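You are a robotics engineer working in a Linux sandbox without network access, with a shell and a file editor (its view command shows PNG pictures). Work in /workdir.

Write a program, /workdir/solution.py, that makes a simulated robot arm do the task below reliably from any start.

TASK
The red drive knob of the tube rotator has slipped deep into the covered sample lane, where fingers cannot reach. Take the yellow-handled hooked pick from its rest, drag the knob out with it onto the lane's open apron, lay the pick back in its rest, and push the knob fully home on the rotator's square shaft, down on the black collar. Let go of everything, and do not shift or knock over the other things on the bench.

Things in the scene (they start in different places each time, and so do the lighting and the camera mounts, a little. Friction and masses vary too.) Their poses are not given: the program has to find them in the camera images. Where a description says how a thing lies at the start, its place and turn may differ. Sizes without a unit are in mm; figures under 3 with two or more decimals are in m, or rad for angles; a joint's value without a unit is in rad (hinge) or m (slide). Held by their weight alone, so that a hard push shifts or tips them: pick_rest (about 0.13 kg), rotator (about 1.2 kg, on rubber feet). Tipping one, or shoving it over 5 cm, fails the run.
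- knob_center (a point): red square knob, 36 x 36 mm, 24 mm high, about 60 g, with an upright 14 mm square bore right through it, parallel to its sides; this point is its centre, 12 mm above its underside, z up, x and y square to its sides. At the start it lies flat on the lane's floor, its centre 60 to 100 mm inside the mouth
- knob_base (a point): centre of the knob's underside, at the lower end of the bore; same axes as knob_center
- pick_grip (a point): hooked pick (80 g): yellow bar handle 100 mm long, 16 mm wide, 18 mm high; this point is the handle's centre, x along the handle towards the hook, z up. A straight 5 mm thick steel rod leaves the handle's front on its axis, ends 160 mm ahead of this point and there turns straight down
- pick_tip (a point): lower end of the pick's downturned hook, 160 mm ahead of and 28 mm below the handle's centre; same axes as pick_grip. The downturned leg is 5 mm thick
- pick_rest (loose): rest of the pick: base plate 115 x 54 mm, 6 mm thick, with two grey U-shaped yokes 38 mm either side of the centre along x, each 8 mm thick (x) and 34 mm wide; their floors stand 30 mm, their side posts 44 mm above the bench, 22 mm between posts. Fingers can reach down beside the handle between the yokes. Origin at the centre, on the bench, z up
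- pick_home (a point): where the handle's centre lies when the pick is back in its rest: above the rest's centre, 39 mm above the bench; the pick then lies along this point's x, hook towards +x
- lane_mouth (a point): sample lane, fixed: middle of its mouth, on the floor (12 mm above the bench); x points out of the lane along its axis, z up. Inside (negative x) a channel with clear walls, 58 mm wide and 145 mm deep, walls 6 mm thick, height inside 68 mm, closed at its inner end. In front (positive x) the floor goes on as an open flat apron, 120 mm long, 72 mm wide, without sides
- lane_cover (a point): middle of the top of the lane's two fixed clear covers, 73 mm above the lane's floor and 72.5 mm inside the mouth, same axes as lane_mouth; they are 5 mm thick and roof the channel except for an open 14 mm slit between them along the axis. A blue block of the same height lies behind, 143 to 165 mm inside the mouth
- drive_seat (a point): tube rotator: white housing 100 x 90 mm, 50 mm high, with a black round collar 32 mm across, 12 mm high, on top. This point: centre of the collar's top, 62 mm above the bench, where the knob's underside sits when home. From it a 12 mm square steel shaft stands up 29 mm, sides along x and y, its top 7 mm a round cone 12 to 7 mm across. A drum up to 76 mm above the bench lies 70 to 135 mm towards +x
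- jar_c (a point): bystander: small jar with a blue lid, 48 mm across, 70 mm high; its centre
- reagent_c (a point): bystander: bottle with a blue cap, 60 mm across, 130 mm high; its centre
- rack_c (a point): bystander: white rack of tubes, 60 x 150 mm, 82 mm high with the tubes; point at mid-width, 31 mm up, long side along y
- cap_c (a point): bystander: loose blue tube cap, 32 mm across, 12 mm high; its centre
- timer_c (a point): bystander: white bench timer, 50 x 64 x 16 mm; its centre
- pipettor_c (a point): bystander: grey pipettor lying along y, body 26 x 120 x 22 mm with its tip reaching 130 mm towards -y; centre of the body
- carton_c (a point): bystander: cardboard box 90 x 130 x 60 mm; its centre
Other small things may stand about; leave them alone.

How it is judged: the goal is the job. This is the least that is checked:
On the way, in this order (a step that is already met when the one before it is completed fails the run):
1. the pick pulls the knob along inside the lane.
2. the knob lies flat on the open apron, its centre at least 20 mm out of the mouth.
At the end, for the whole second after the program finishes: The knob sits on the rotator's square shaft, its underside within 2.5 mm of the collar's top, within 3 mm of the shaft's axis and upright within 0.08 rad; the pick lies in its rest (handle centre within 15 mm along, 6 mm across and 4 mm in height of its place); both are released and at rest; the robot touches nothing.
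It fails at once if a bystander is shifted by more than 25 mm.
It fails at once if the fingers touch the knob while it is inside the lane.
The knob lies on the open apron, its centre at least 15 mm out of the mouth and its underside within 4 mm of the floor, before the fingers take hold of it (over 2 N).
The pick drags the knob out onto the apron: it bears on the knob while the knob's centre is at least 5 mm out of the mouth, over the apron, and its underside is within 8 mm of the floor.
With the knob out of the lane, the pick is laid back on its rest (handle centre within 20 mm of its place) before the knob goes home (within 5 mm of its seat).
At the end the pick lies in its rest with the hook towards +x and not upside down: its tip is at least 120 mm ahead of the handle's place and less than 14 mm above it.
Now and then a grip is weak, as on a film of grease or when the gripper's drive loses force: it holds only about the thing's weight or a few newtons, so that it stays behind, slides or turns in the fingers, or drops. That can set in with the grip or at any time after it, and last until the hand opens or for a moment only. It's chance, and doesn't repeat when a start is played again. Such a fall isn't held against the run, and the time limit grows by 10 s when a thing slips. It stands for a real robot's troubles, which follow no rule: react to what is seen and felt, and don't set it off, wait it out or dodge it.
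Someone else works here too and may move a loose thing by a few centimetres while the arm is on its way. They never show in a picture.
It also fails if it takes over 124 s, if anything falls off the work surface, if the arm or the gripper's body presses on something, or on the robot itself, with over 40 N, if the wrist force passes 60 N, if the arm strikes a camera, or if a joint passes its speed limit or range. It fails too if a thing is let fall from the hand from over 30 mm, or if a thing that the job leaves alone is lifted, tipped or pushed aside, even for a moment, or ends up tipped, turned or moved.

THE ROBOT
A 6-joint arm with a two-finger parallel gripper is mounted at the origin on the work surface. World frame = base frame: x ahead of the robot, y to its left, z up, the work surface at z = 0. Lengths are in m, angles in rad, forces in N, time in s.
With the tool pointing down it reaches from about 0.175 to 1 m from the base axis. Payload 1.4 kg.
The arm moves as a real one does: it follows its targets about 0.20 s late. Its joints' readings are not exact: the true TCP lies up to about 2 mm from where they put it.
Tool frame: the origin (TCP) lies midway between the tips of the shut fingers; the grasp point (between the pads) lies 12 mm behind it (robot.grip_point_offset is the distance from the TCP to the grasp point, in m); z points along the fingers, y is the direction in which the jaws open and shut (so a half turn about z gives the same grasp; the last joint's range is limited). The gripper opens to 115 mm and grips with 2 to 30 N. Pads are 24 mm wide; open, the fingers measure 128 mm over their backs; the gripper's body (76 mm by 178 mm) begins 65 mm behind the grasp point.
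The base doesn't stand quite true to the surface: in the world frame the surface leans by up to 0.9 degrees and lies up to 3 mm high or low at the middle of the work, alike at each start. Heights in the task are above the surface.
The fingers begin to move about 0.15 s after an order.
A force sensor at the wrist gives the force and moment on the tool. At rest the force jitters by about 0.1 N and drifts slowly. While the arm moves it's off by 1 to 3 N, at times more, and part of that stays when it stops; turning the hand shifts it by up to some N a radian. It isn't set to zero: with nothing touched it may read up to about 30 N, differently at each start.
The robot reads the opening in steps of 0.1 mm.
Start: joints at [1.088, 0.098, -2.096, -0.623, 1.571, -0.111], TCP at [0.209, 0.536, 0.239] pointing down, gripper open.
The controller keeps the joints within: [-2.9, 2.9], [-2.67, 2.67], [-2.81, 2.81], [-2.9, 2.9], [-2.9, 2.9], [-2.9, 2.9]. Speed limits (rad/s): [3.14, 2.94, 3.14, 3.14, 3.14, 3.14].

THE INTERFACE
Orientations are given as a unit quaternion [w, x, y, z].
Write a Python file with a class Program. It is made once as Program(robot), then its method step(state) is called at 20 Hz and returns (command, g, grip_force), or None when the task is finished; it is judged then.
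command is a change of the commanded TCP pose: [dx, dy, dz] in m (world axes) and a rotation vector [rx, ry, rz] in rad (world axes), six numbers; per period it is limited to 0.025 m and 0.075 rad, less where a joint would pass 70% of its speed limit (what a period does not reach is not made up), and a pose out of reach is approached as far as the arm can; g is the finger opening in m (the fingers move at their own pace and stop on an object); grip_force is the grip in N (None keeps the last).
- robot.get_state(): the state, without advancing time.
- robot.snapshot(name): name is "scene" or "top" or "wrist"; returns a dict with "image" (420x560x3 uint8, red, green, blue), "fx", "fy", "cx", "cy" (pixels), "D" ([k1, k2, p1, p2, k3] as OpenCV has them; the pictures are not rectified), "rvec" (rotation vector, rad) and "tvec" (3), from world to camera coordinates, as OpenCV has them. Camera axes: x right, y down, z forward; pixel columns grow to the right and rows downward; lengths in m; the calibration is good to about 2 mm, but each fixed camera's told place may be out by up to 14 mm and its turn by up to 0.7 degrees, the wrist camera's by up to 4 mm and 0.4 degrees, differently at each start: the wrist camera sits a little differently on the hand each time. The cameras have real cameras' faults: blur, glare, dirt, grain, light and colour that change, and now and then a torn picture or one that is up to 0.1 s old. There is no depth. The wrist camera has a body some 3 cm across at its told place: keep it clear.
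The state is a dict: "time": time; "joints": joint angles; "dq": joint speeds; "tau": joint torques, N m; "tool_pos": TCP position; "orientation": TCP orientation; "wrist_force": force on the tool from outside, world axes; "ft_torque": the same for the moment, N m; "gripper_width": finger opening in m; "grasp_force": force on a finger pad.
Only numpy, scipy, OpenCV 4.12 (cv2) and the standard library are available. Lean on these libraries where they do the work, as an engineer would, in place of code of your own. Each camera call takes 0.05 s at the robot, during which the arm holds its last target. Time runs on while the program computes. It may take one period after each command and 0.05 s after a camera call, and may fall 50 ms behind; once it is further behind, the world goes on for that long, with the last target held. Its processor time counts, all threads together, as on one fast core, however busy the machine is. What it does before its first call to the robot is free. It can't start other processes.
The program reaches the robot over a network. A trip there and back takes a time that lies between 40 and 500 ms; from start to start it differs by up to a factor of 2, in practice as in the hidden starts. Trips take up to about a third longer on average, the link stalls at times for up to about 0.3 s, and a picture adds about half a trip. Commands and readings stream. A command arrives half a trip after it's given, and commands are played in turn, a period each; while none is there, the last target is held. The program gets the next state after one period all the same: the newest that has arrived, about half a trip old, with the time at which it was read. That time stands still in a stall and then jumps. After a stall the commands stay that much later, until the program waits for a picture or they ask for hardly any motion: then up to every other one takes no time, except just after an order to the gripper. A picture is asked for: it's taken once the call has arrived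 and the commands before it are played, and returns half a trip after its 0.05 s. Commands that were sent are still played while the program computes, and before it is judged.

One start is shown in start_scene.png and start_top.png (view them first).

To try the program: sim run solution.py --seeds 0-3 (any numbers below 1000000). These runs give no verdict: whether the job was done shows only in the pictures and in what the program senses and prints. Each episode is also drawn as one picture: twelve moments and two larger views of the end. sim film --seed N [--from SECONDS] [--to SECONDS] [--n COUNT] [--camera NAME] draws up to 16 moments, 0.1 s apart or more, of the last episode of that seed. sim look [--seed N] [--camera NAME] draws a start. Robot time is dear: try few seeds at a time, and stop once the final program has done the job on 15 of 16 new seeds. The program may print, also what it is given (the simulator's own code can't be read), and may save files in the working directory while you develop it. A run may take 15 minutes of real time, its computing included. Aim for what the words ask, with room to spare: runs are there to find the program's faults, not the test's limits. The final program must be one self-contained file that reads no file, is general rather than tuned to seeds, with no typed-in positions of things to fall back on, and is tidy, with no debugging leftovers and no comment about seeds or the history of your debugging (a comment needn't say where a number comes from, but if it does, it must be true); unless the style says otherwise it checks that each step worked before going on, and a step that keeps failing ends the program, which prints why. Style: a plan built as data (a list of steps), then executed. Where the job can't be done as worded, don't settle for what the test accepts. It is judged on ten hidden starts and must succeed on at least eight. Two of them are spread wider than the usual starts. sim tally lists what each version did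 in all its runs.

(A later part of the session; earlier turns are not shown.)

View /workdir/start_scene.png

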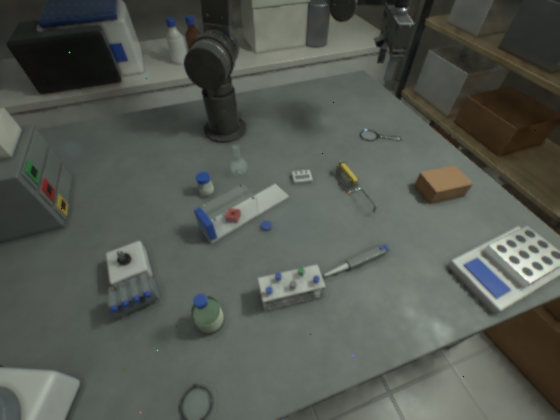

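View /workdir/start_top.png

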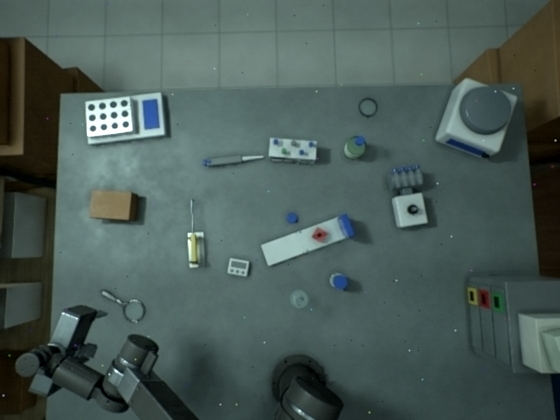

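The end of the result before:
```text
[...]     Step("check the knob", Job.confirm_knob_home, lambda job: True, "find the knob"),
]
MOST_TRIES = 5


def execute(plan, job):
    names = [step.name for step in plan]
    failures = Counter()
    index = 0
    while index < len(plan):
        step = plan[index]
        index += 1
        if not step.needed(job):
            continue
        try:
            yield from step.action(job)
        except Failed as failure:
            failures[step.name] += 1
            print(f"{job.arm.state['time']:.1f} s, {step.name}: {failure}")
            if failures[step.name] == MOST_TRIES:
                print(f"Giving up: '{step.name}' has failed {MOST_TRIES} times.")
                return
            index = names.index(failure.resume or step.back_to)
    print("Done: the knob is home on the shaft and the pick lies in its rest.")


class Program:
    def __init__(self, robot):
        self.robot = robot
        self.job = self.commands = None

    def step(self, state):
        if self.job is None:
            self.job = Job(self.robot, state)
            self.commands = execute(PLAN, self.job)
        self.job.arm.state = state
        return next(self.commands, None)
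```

```bash
cd /workdir && md5sum solution.py && sim run solution.py --seeds 100-107 2>&1 | tail -80
```

```text
3cc1fd9aaef113e108e83f29bc82e232  solution.py
seed 100: ran (79.89 s, 1.19 s of it while the program computed)
  peaks (forces smoothed over 0.04 s; joint_speed as a share of its limit): {'wrist_N': 11.21, 'joint_speed': 0.43}
  printed:
    18.2 s, take the pick: the grip on the pick is weak
    Done: the knob is home on the shaft and the pick lies in its rest.
seed 101: ran (69.25 s, 1.23 s of it while the program computed)
  peaks (forces smoothed over 0.04 s; joint_speed as a share of its limit): {'wrist_N': 11.51, 'joint_speed': 0.48}
  printed:
    Done: the knob is home on the shaft and the pick lies in its rest.
seed 102: ran (67.41 s, 1.22 s of it while the program computed)
  peaks (forces smoothed over 0.04 s; joint_speed as a share of its limit): {'wrist_N': 13.1, 'joint_speed': 0.44}; upsets: ['rotator was moved 26 mm at 50.8 s']
  printed:
    Done: the knob is home on the shaft and the pick lies in its rest.
seed 103: ran (74.53 s, 1.27 s of it while the program computed)
  peaks (forces smoothed over 0.04 s; joint_speed as a share of its limit): {'wrist_N': 21.13, 'joint_speed': 0.57}; upsets: ['rotator was moved 18 mm at 57.9 s']
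  printed:
    47.8 s, take the knob: the grip on the knob is weak
    47.9 s, put a slipped knob down: the knob has slid out of the fingers
    Done: the knob is home on the shaft and the pick lies in its rest.
seed 104: ran (71.64 s, 1.3 s of it while the program computed)
  peaks (forces smoothed over 0.04 s; joint_speed as a share of its limit): {'wrist_N': 12.36, 'joint_speed': 0.44}
  printed:
    46.6 s, take the knob: the grip on the knob is weak
    Done: the knob is home on the shaft and the pick lies in its rest.
seed 105: ran (73.22 s, 1.07 s of it while the program computed)
  peaks (forces smoothed over 0.04 s; joint_speed as a share of its limit): {'wrist_N': 14.79, 'joint_speed': 0.65}; upsets: ['rotator was moved 29 mm at 57.7 s']
  printed:
    15.8 s, take the pick: the grip on the pick is weak
    Done: the knob is home on the shaft and the pick lies in its rest.
seed 106: ran (74.22 s, 1.32 s of it while the program computed)
  peaks (forces smoothed over 0.04 s; joint_speed as a share of its limit): {'wrist_N': 10.86, 'joint_speed': 0.43}
  printed:
    49.0 s, take the knob: the grip on the knob is weak
    Done: the knob is home on the shaft and the pick lies in its rest.
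seed 107: ran (72.59 s, 1.15 s of it while the program computed)
  peaks (forces smoothed over 0.04 s; joint_speed as a share of its limit): {'wrist_N': 15.34, 'joint_speed': 0.44}
  printed:
    Done: the knob is home on the shaft and the pick lies in its rest.
seed 100 drawn, picture: /workdir/pics/film_73_100.png
seed 101 drawn, picture: /workdir/pics/film_73_101.png
seed 102 drawn, picture: /workdir/pics/film_73_102.png
seed 103 drawn, picture: /workdir/pics/film_73_103.png
seed 104 drawn, picture: /workdir/pics/film_73_104.png
seed 105 drawn, picture: /workdir/pics/film_73_105.png
seed 106 drawn, picture: /workdir/pics/film_73_106.png
seed 107 drawn, picture: /workdir/pics/film_73_107.png
8 run
```

```bash
cd /workdir && sim run solution.py --seeds 108-115 2>&1 | tail -80; sim tally | tail -40
```

View /workdir/pics/film_73_103.png

```text
seed 108: ran (67.18 s, 1.29 s of it while the program computed)
  peaks (forces smoothed over 0.04 s; joint_speed as a share of its limit): {'wrist_N': 12.87, 'joint_speed': 0.62}; upsets: ['rotator was moved 27 mm at 50.0 s']
  printed:
    Done: the knob is home on the shaft and the pick lies in its rest.
seed 109: ran (79.94 s, 1.28 s of it while the program computed)
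  peaks (forces smoothed over 0.04 s; joint_speed as a share of its limit): {'wrist_N': 11.92, 'joint_speed': 0.5}
  printed:
    47.5 s, take the knob: the grip on the knob is weak
    Done: the knob is home on the shaft and the pick lies in its rest.
seed 110: ran (66.13 s, 1.34 s of it while the program computed)
  peaks (forces smoothed over 0.04 s; joint_speed as a share of its limit): {'wrist_N': 15.81, 'joint_speed': 0.42}
  printed:
    Done: the knob is home on the shaft and the pick lies in its rest.
seed 111: ran (75.35 s, 1.43 s of it while the program computed)
  peaks (forces smoothed over 0.04 s; joint_speed as a share of its limit): {'wrist_N': 19.88, 'joint_speed': 0.54}
  printed:
    Done: the knob is home on the shaft and the pick lies in its rest.
seed 112: ran (70.74 s, 1.25 s of it while the program computed)
  peaks (forces smoothed over 0.04 s; joint_speed as a share of its limit): {'wrist_N': 20.01, 'joint_speed': 0.56}
  printed:
    Done: the knob is home on the shaft and the pick lies in its rest.
seed 113: ran (68.48 s, 1.24 s of it while the program computed)
  peaks (forces smoothed over 0.04 s; joint_speed as a share of its limit): {'wrist_N': 20.47, 'joint_speed': 0.52}
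  printed:
    Done: the knob is home on the shaft and the pick lies in its rest.
seed 114: ran (67.13 s, 1.12 s of it while the program computed)
  peaks (forces smoothed over 0.04 s; joint_speed as a share of its limit): {'wrist_N': 11.23, 'joint_speed': 0.47}
  printed:
    Done: the knob is home on the shaft and the pick lies in its rest.
seed 115: ran (83.03 s, 1.19 s of it while the program computed)
  peaks (forces smoothed over 0.04 s; joint_speed as a share of its limit): {'wrist_N': 18.69, 'joint_speed': 0.53}
  printed:
    49.3 s, take the knob: the grip on the knob is weak
    56.4 s, take the knob: the grip on the knob is weak
    Done: the knob is home on the shaft and the pick lies in its rest.
seed 108 drawn, picture: /workdir/pics/film_81_108.png
seed 109 drawn, picture: /workdir/pics/film_81_109.png
seed 110 drawn, picture: /workdir/pics/film_81_110.png
seed 111 drawn, picture: /workdir/pics/film_81_111.png
seed 112 drawn, picture: /workdir/pics/film_81_112.png
seed 113 drawn, picture: /workdir/pics/film_81_113.png
seed 114 drawn, picture: /workdir/pics/film_81_114.png
seed 115 drawn, picture: /workdir/pics/film_81_115.png
8 run
versions 1-2: 12 runs
version 3, dev.py: 1 runs, on seeds 4; peak wrist force 43 N, highest fall 0 mm, largest shift of a thing to be left alone 0 mm
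version 4, dev.py: 8 runs, on seeds 5-12; peak wrist force 24 N, highest fall 0 mm, largest shift of a thing to be left alone 0 mm
version 5, dev.py: 4 runs, on seeds 8-11; peak wrist force 40 N, highest fall 0 mm, largest shift of a thing to be left alone 0 mm
version 6, dev.py: 8 runs, on seeds 8-15; peak wrist force 29 N, highest fall 0 mm, largest shift of a thing to be left alone 0 mm
version 7, dev.py: 4 runs, on seeds 16-19; peak wrist force 18 N, highest fall 120 mm, largest shift of a thing to be left alone 1 mm
version 8, dev.py: 4 runs, on seeds 18-21; peak wrist force 17 N, highest fall 80 mm, largest shift of a thing to be left alone 0 mm
version 9, dev.py: 4 runs, on seeds 22-25; peak wrist force 23 N, highest fall 85 mm, largest shift of a thing to be left alone 0 mm
version 10, dev.py: 4 runs, on seeds 26-29; peak wrist force 22 N, highest fall 98 mm, largest shift of a thing to be left alone 0 mm
version 11, dev.py: 8 runs, on seeds 29-36; peak wrist force 19 N, highest fall 0 mm, largest shift of a thing to be left alone 0 mm
version 12, dev.py: 4 runs, on seeds 36-39; peak wrist force 20 N, highest fall 0 mm, largest shift of a thing to be left alone 0 mm
version 13, dev.py: 4 runs, on seeds 40-43; peak wrist force 18 N, highest fall 0 mm, largest shift of a thing to be left alone 0 mm
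version 14, solution.py as it stands: 16 runs, on seeds 100-115; peak wrist force 21 N, highest fall 0 mm, largest shift of a thing to be left alone 0 mm
```

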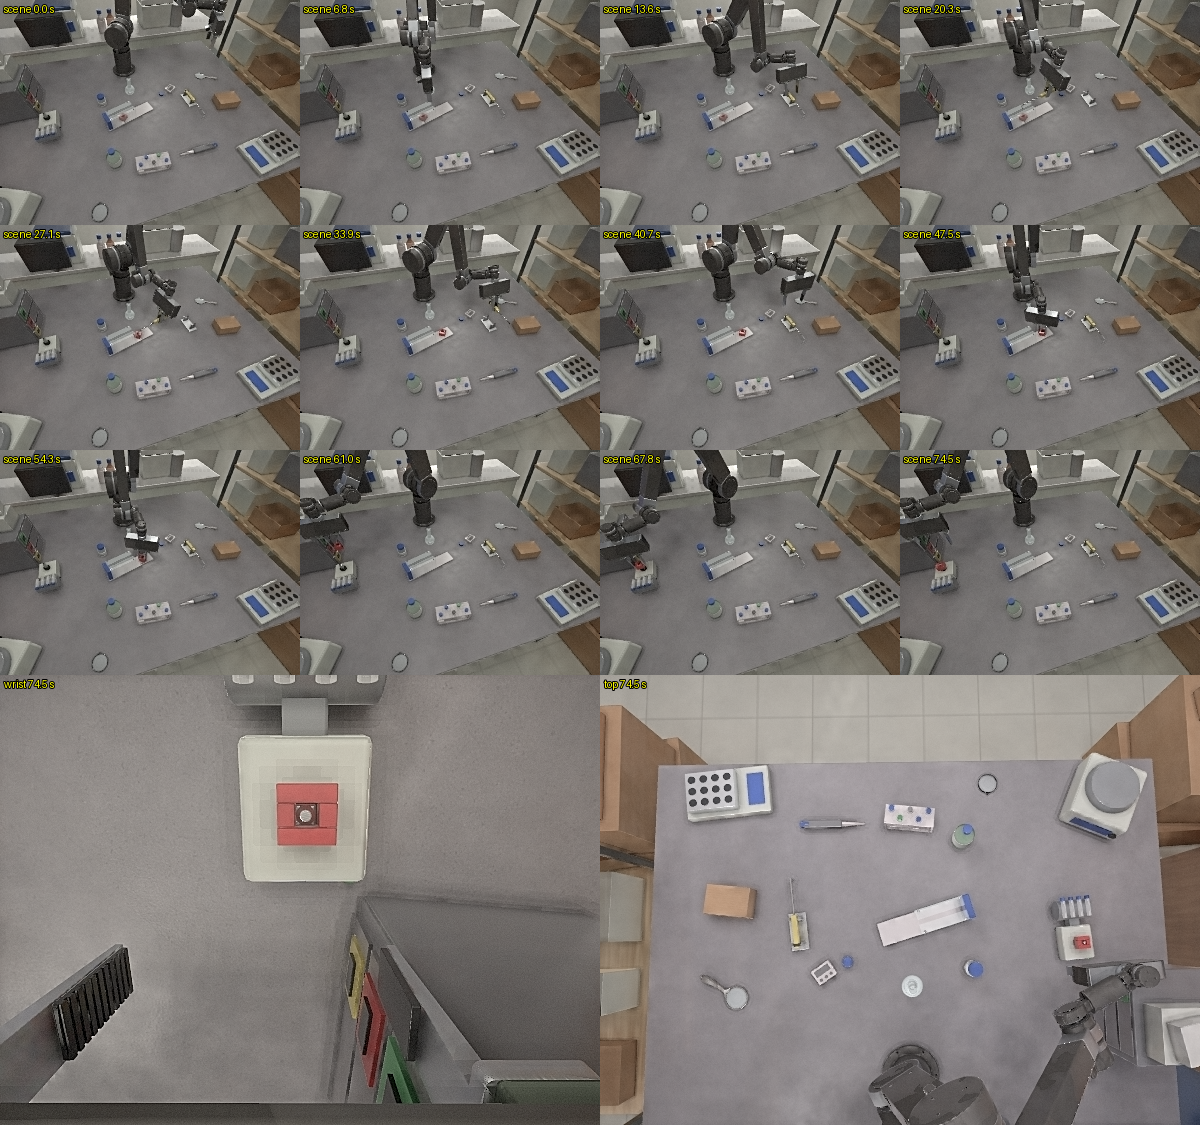

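```bash
cd /workdir && sim film --seed 103 --from 57 --to 74.5 --n 9 --camera scene; sim film --seed 103 --from 57 --to 74.5 --n 12 --camera wrist; python3 -c "
import cv2,glob,numpy as np
for tag,name in (('73','e1.png'),('81','e2.png')):
    fs=sorted(glob.glob(f'pics/film_{tag}_1??.png'))
    t=[]
    for f in fs:
        im=cv2.imread(f)[675:]
        im=cv2.resize(im,None,fx=.8,fy=.8,interpolation=cv2.INTER_AREA)
        cv2.putText(im,f[-7:-4],(5,45),0,0.9,(0,255,255),2); t.append(im)
    cv2.imwrite(name,np.vstack([np.hstack(t[i:i+2]) for i in range(0,8,2)]))
"
```

View /workdir/e1.png

View /workdir/e2.png

```text
picture: /workdir/pics/part_1_103.png
picture: /workdir/pics/part_2_103.png
```

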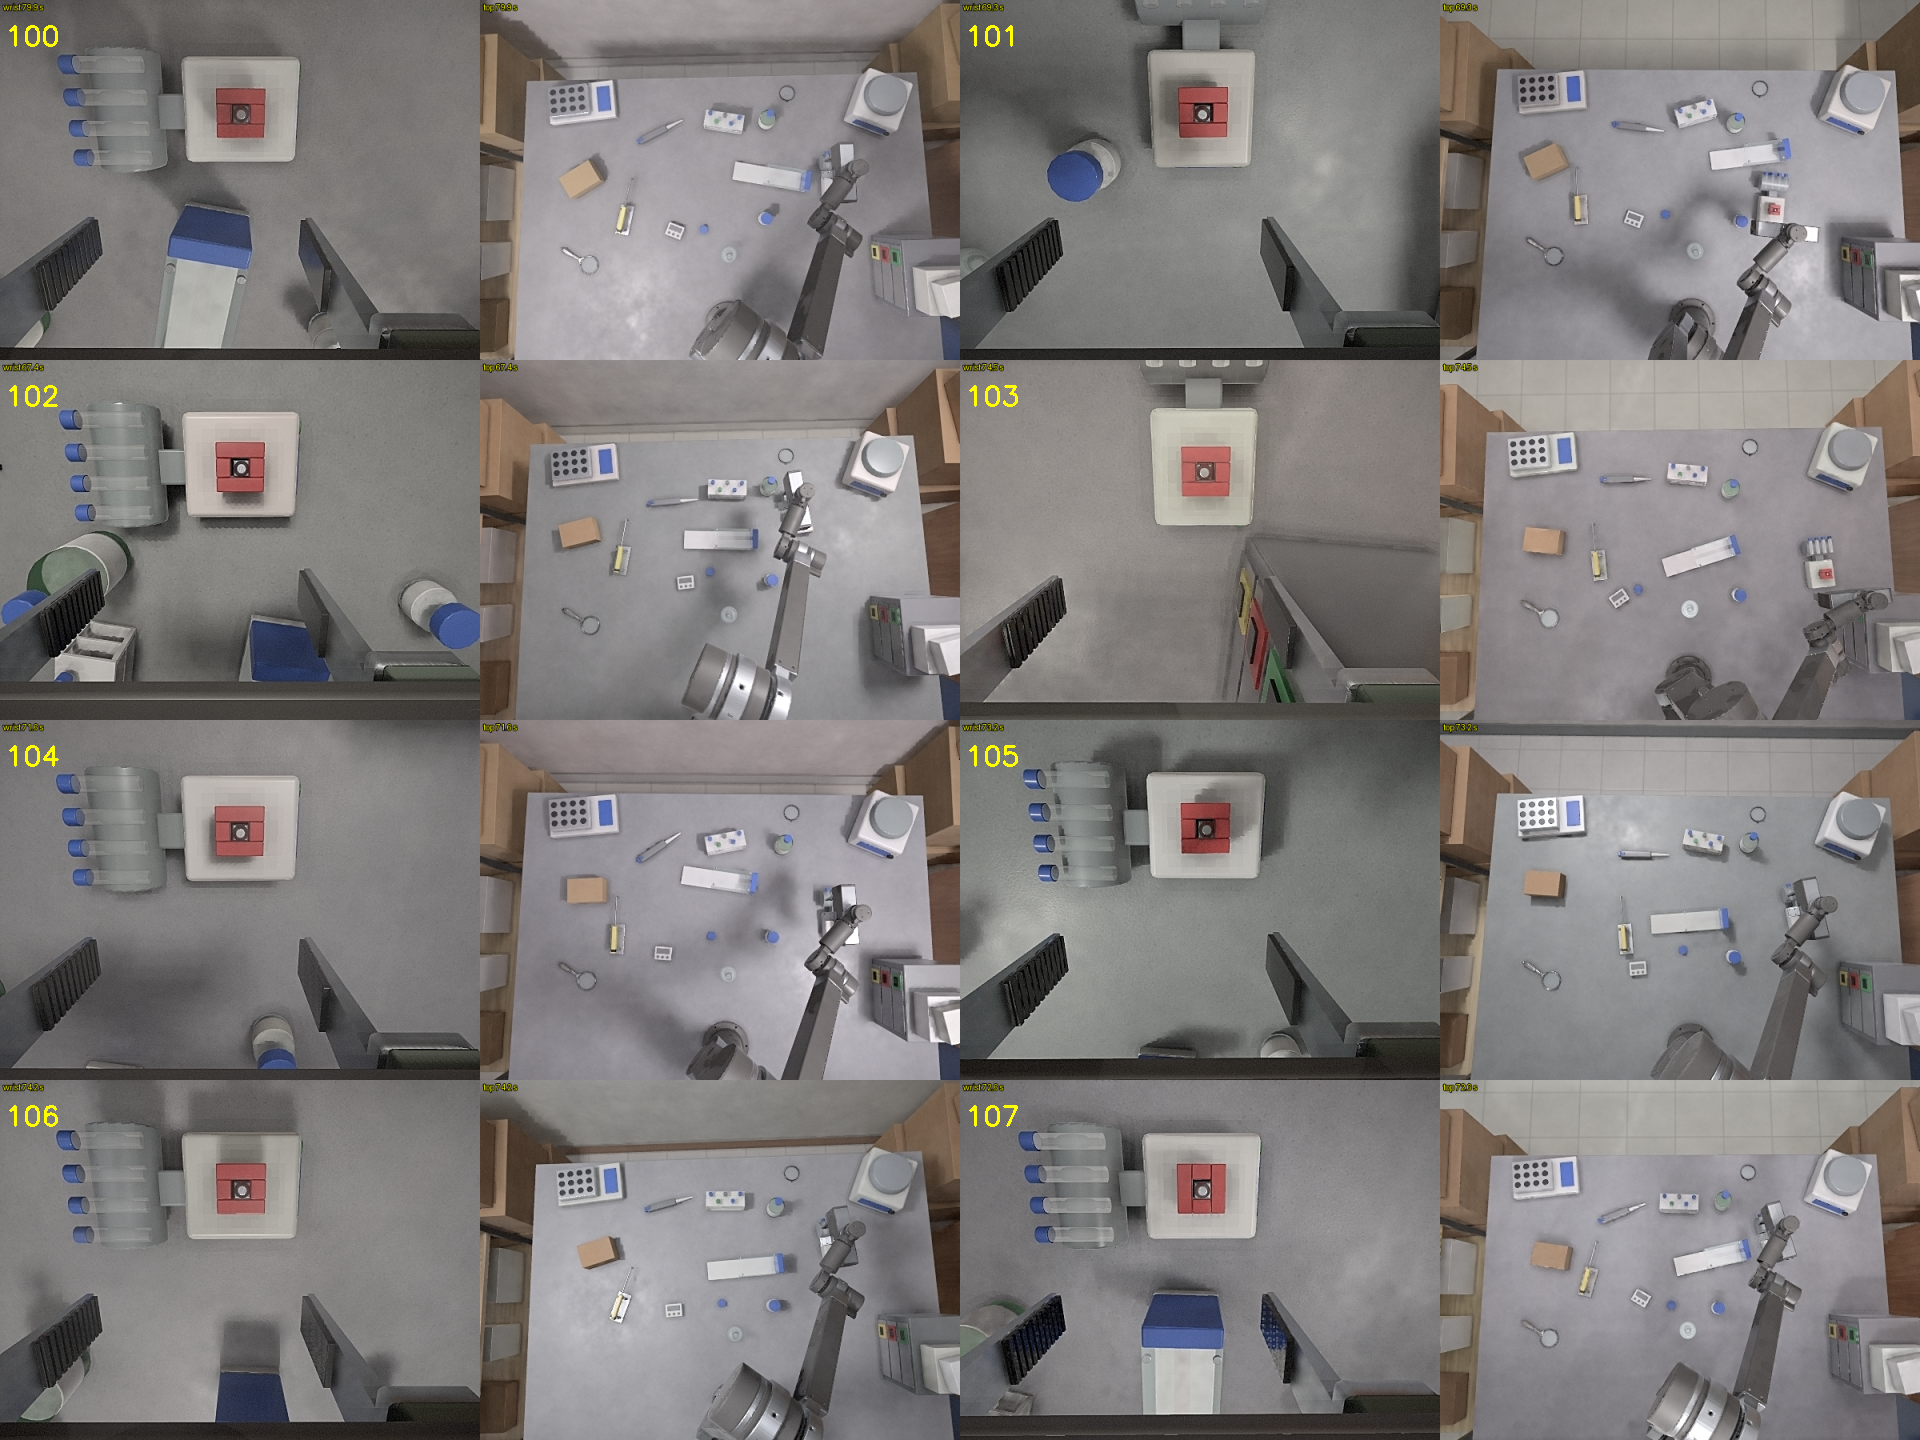

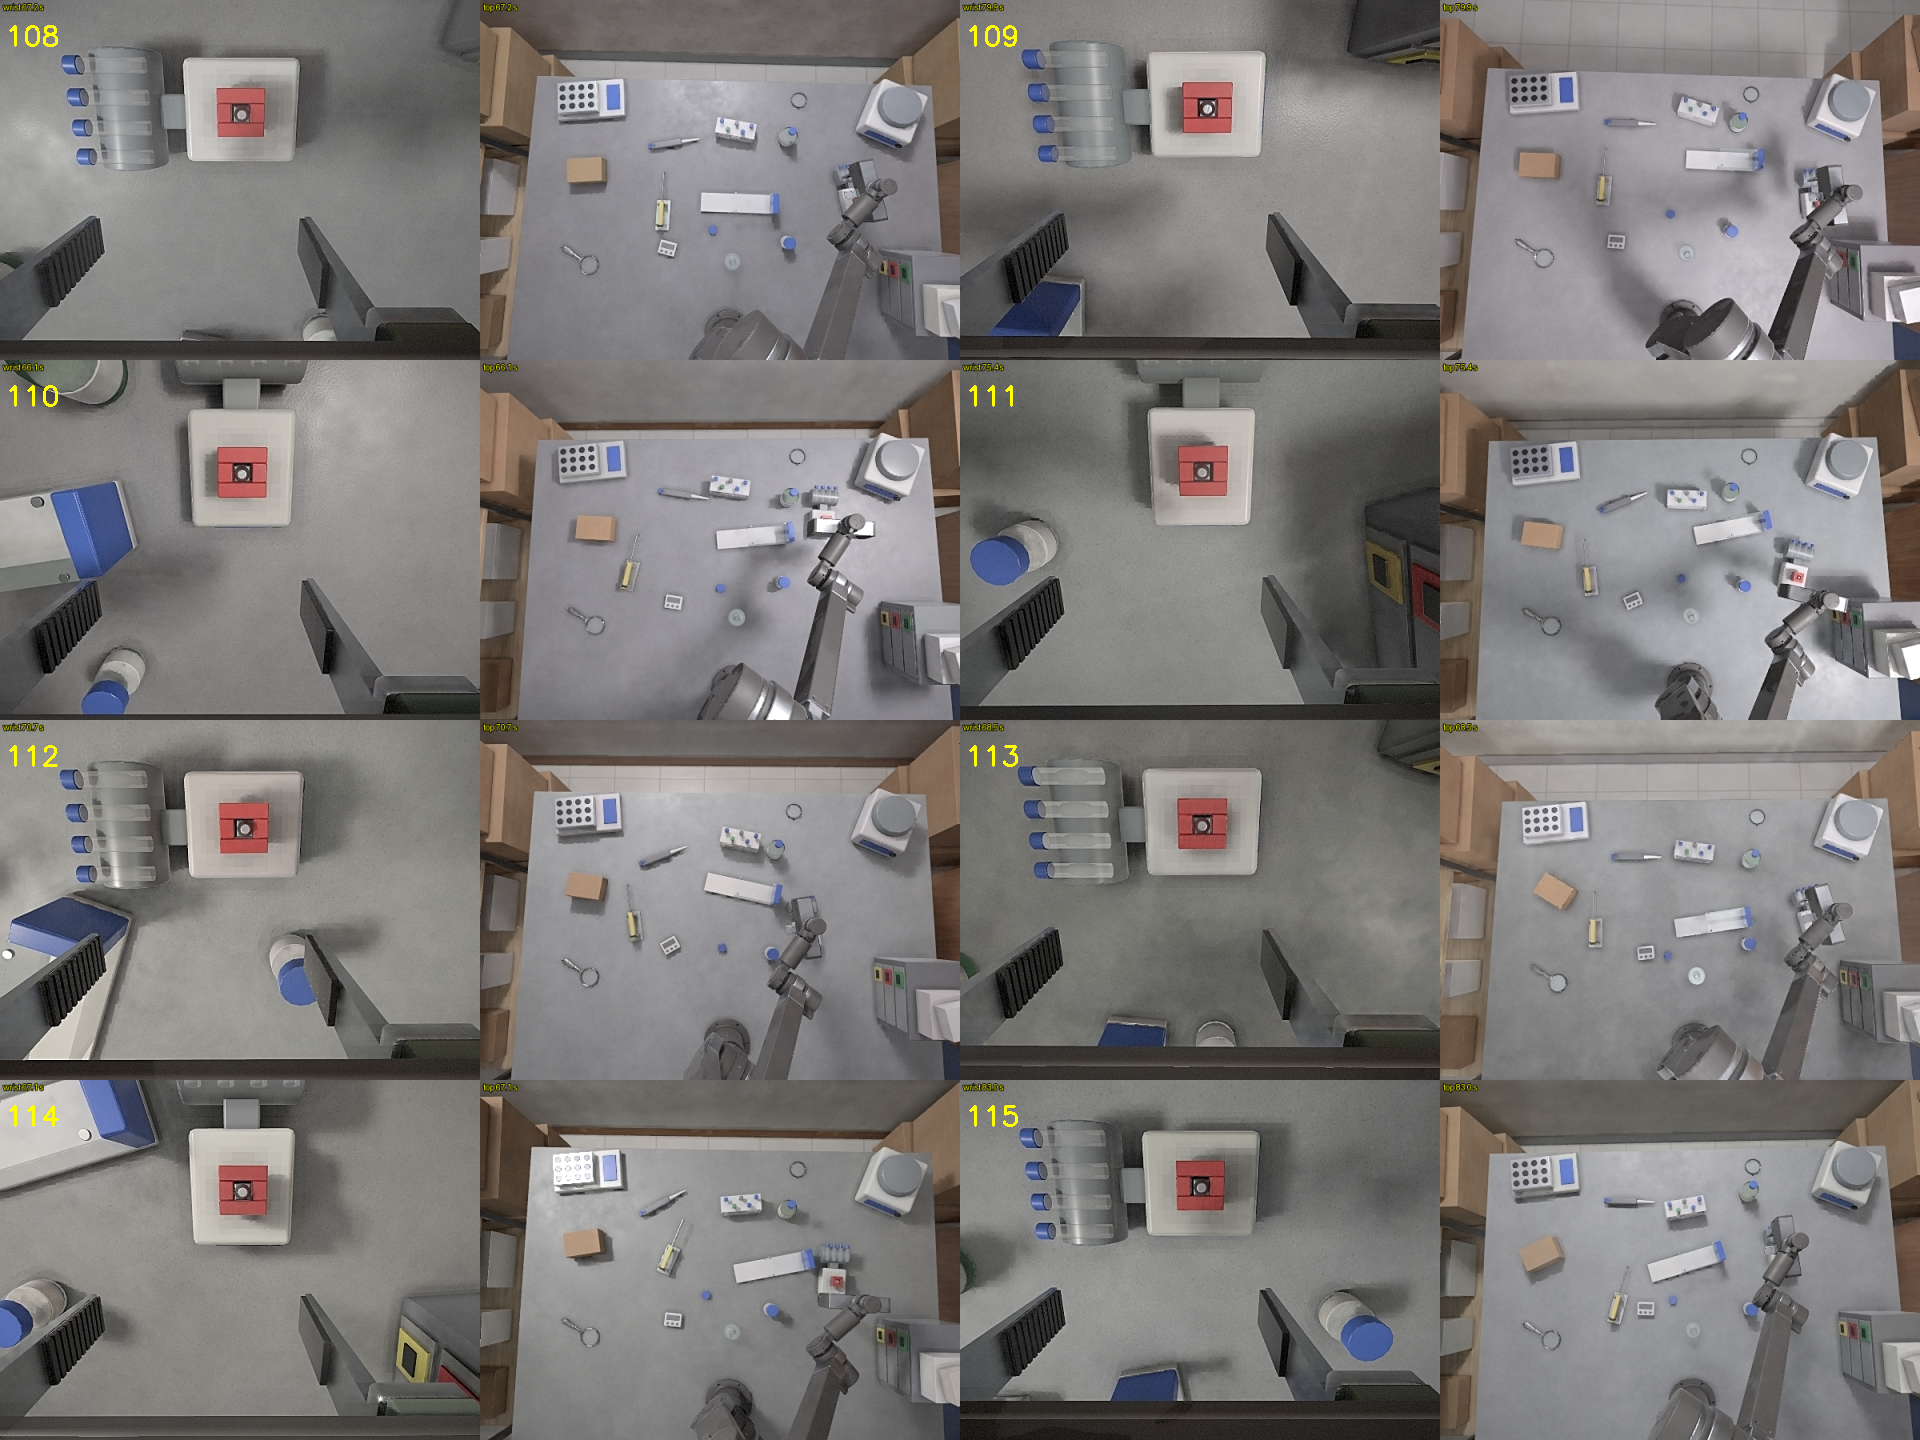

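View /workdir/pics/part_1_103.png

View /workdir/pics/part_2_103.png

```bash
cd /workdir && md5sum solution.py && sim tally | tail -2
```

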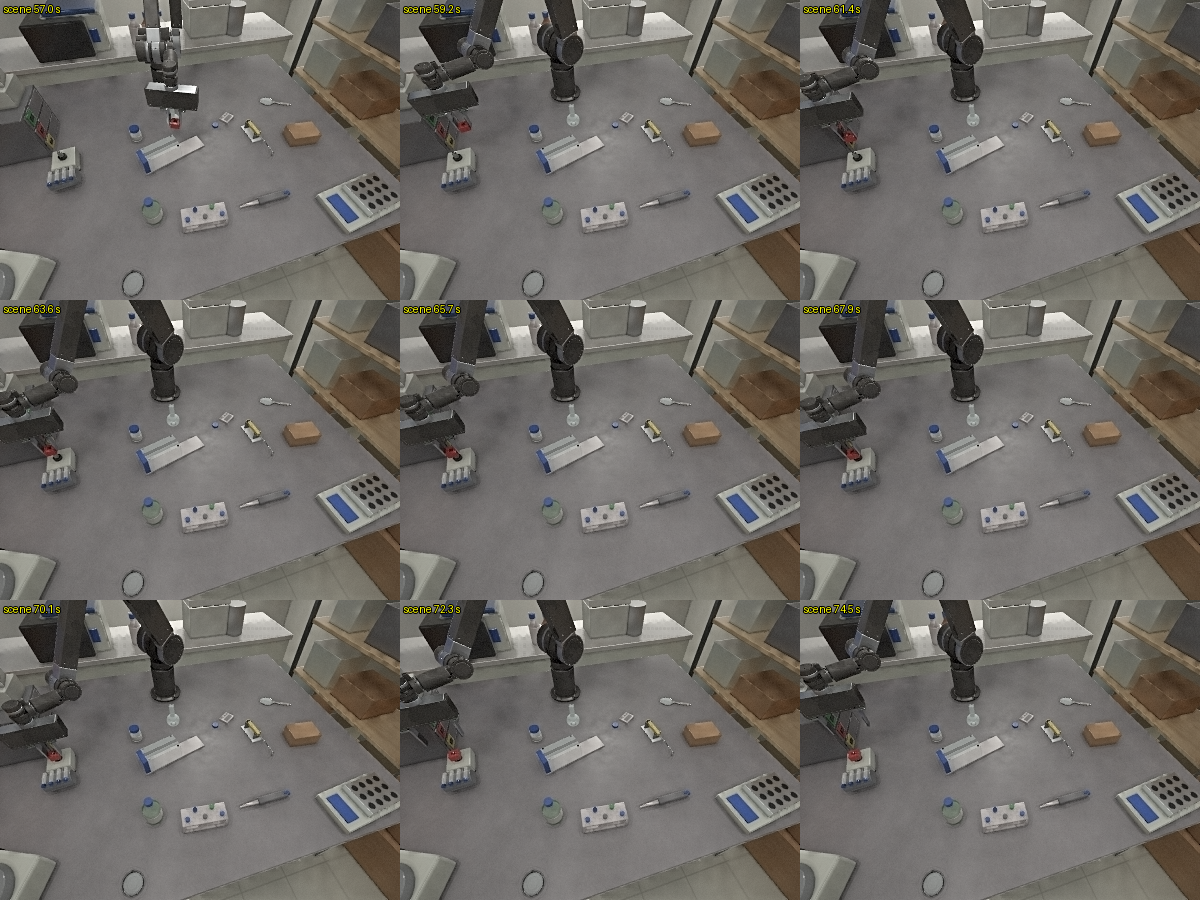

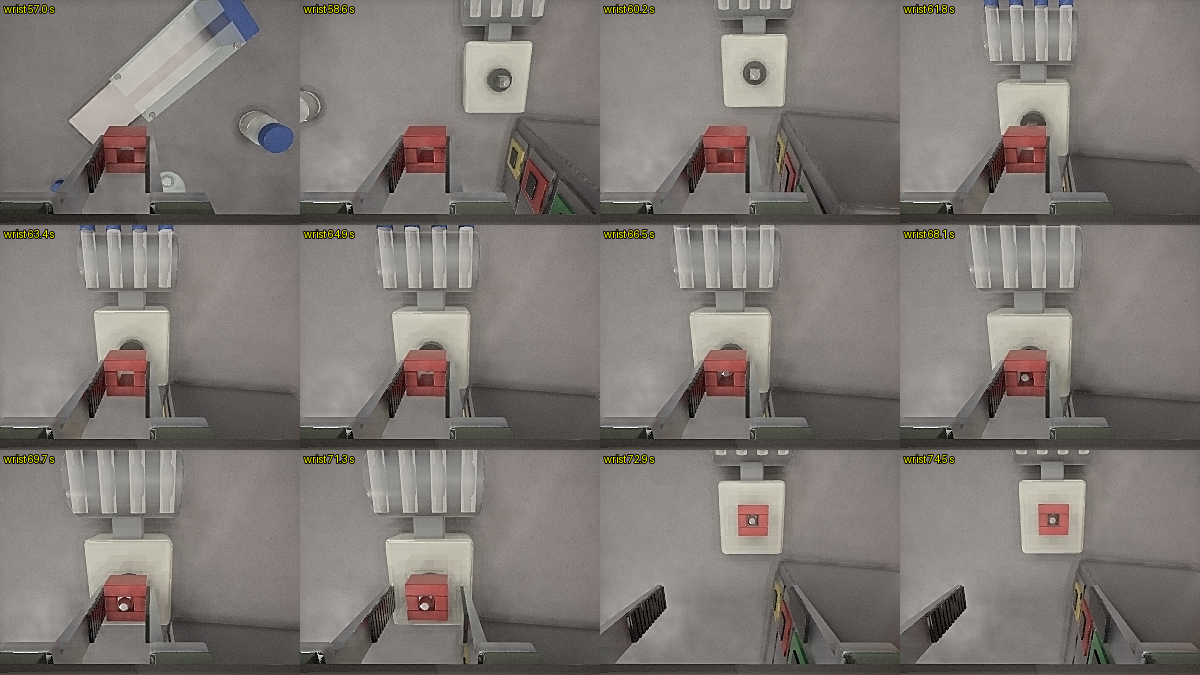

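```text
3cc1fd9aaef113e108e83f29bc82e232  solution.py
version 13, dev.py: 4 runs, on seeds 40-43; peak wrist force 18 N, highest fall 0 mm, largest shift of a thing to be left alone 0 mm
version 14, solution.py as it stands: 16 runs, on seeds 100-115; peak wrist force 21 N, highest fall 0 mm, largest shift of a thing to be left alone 0 mm
```

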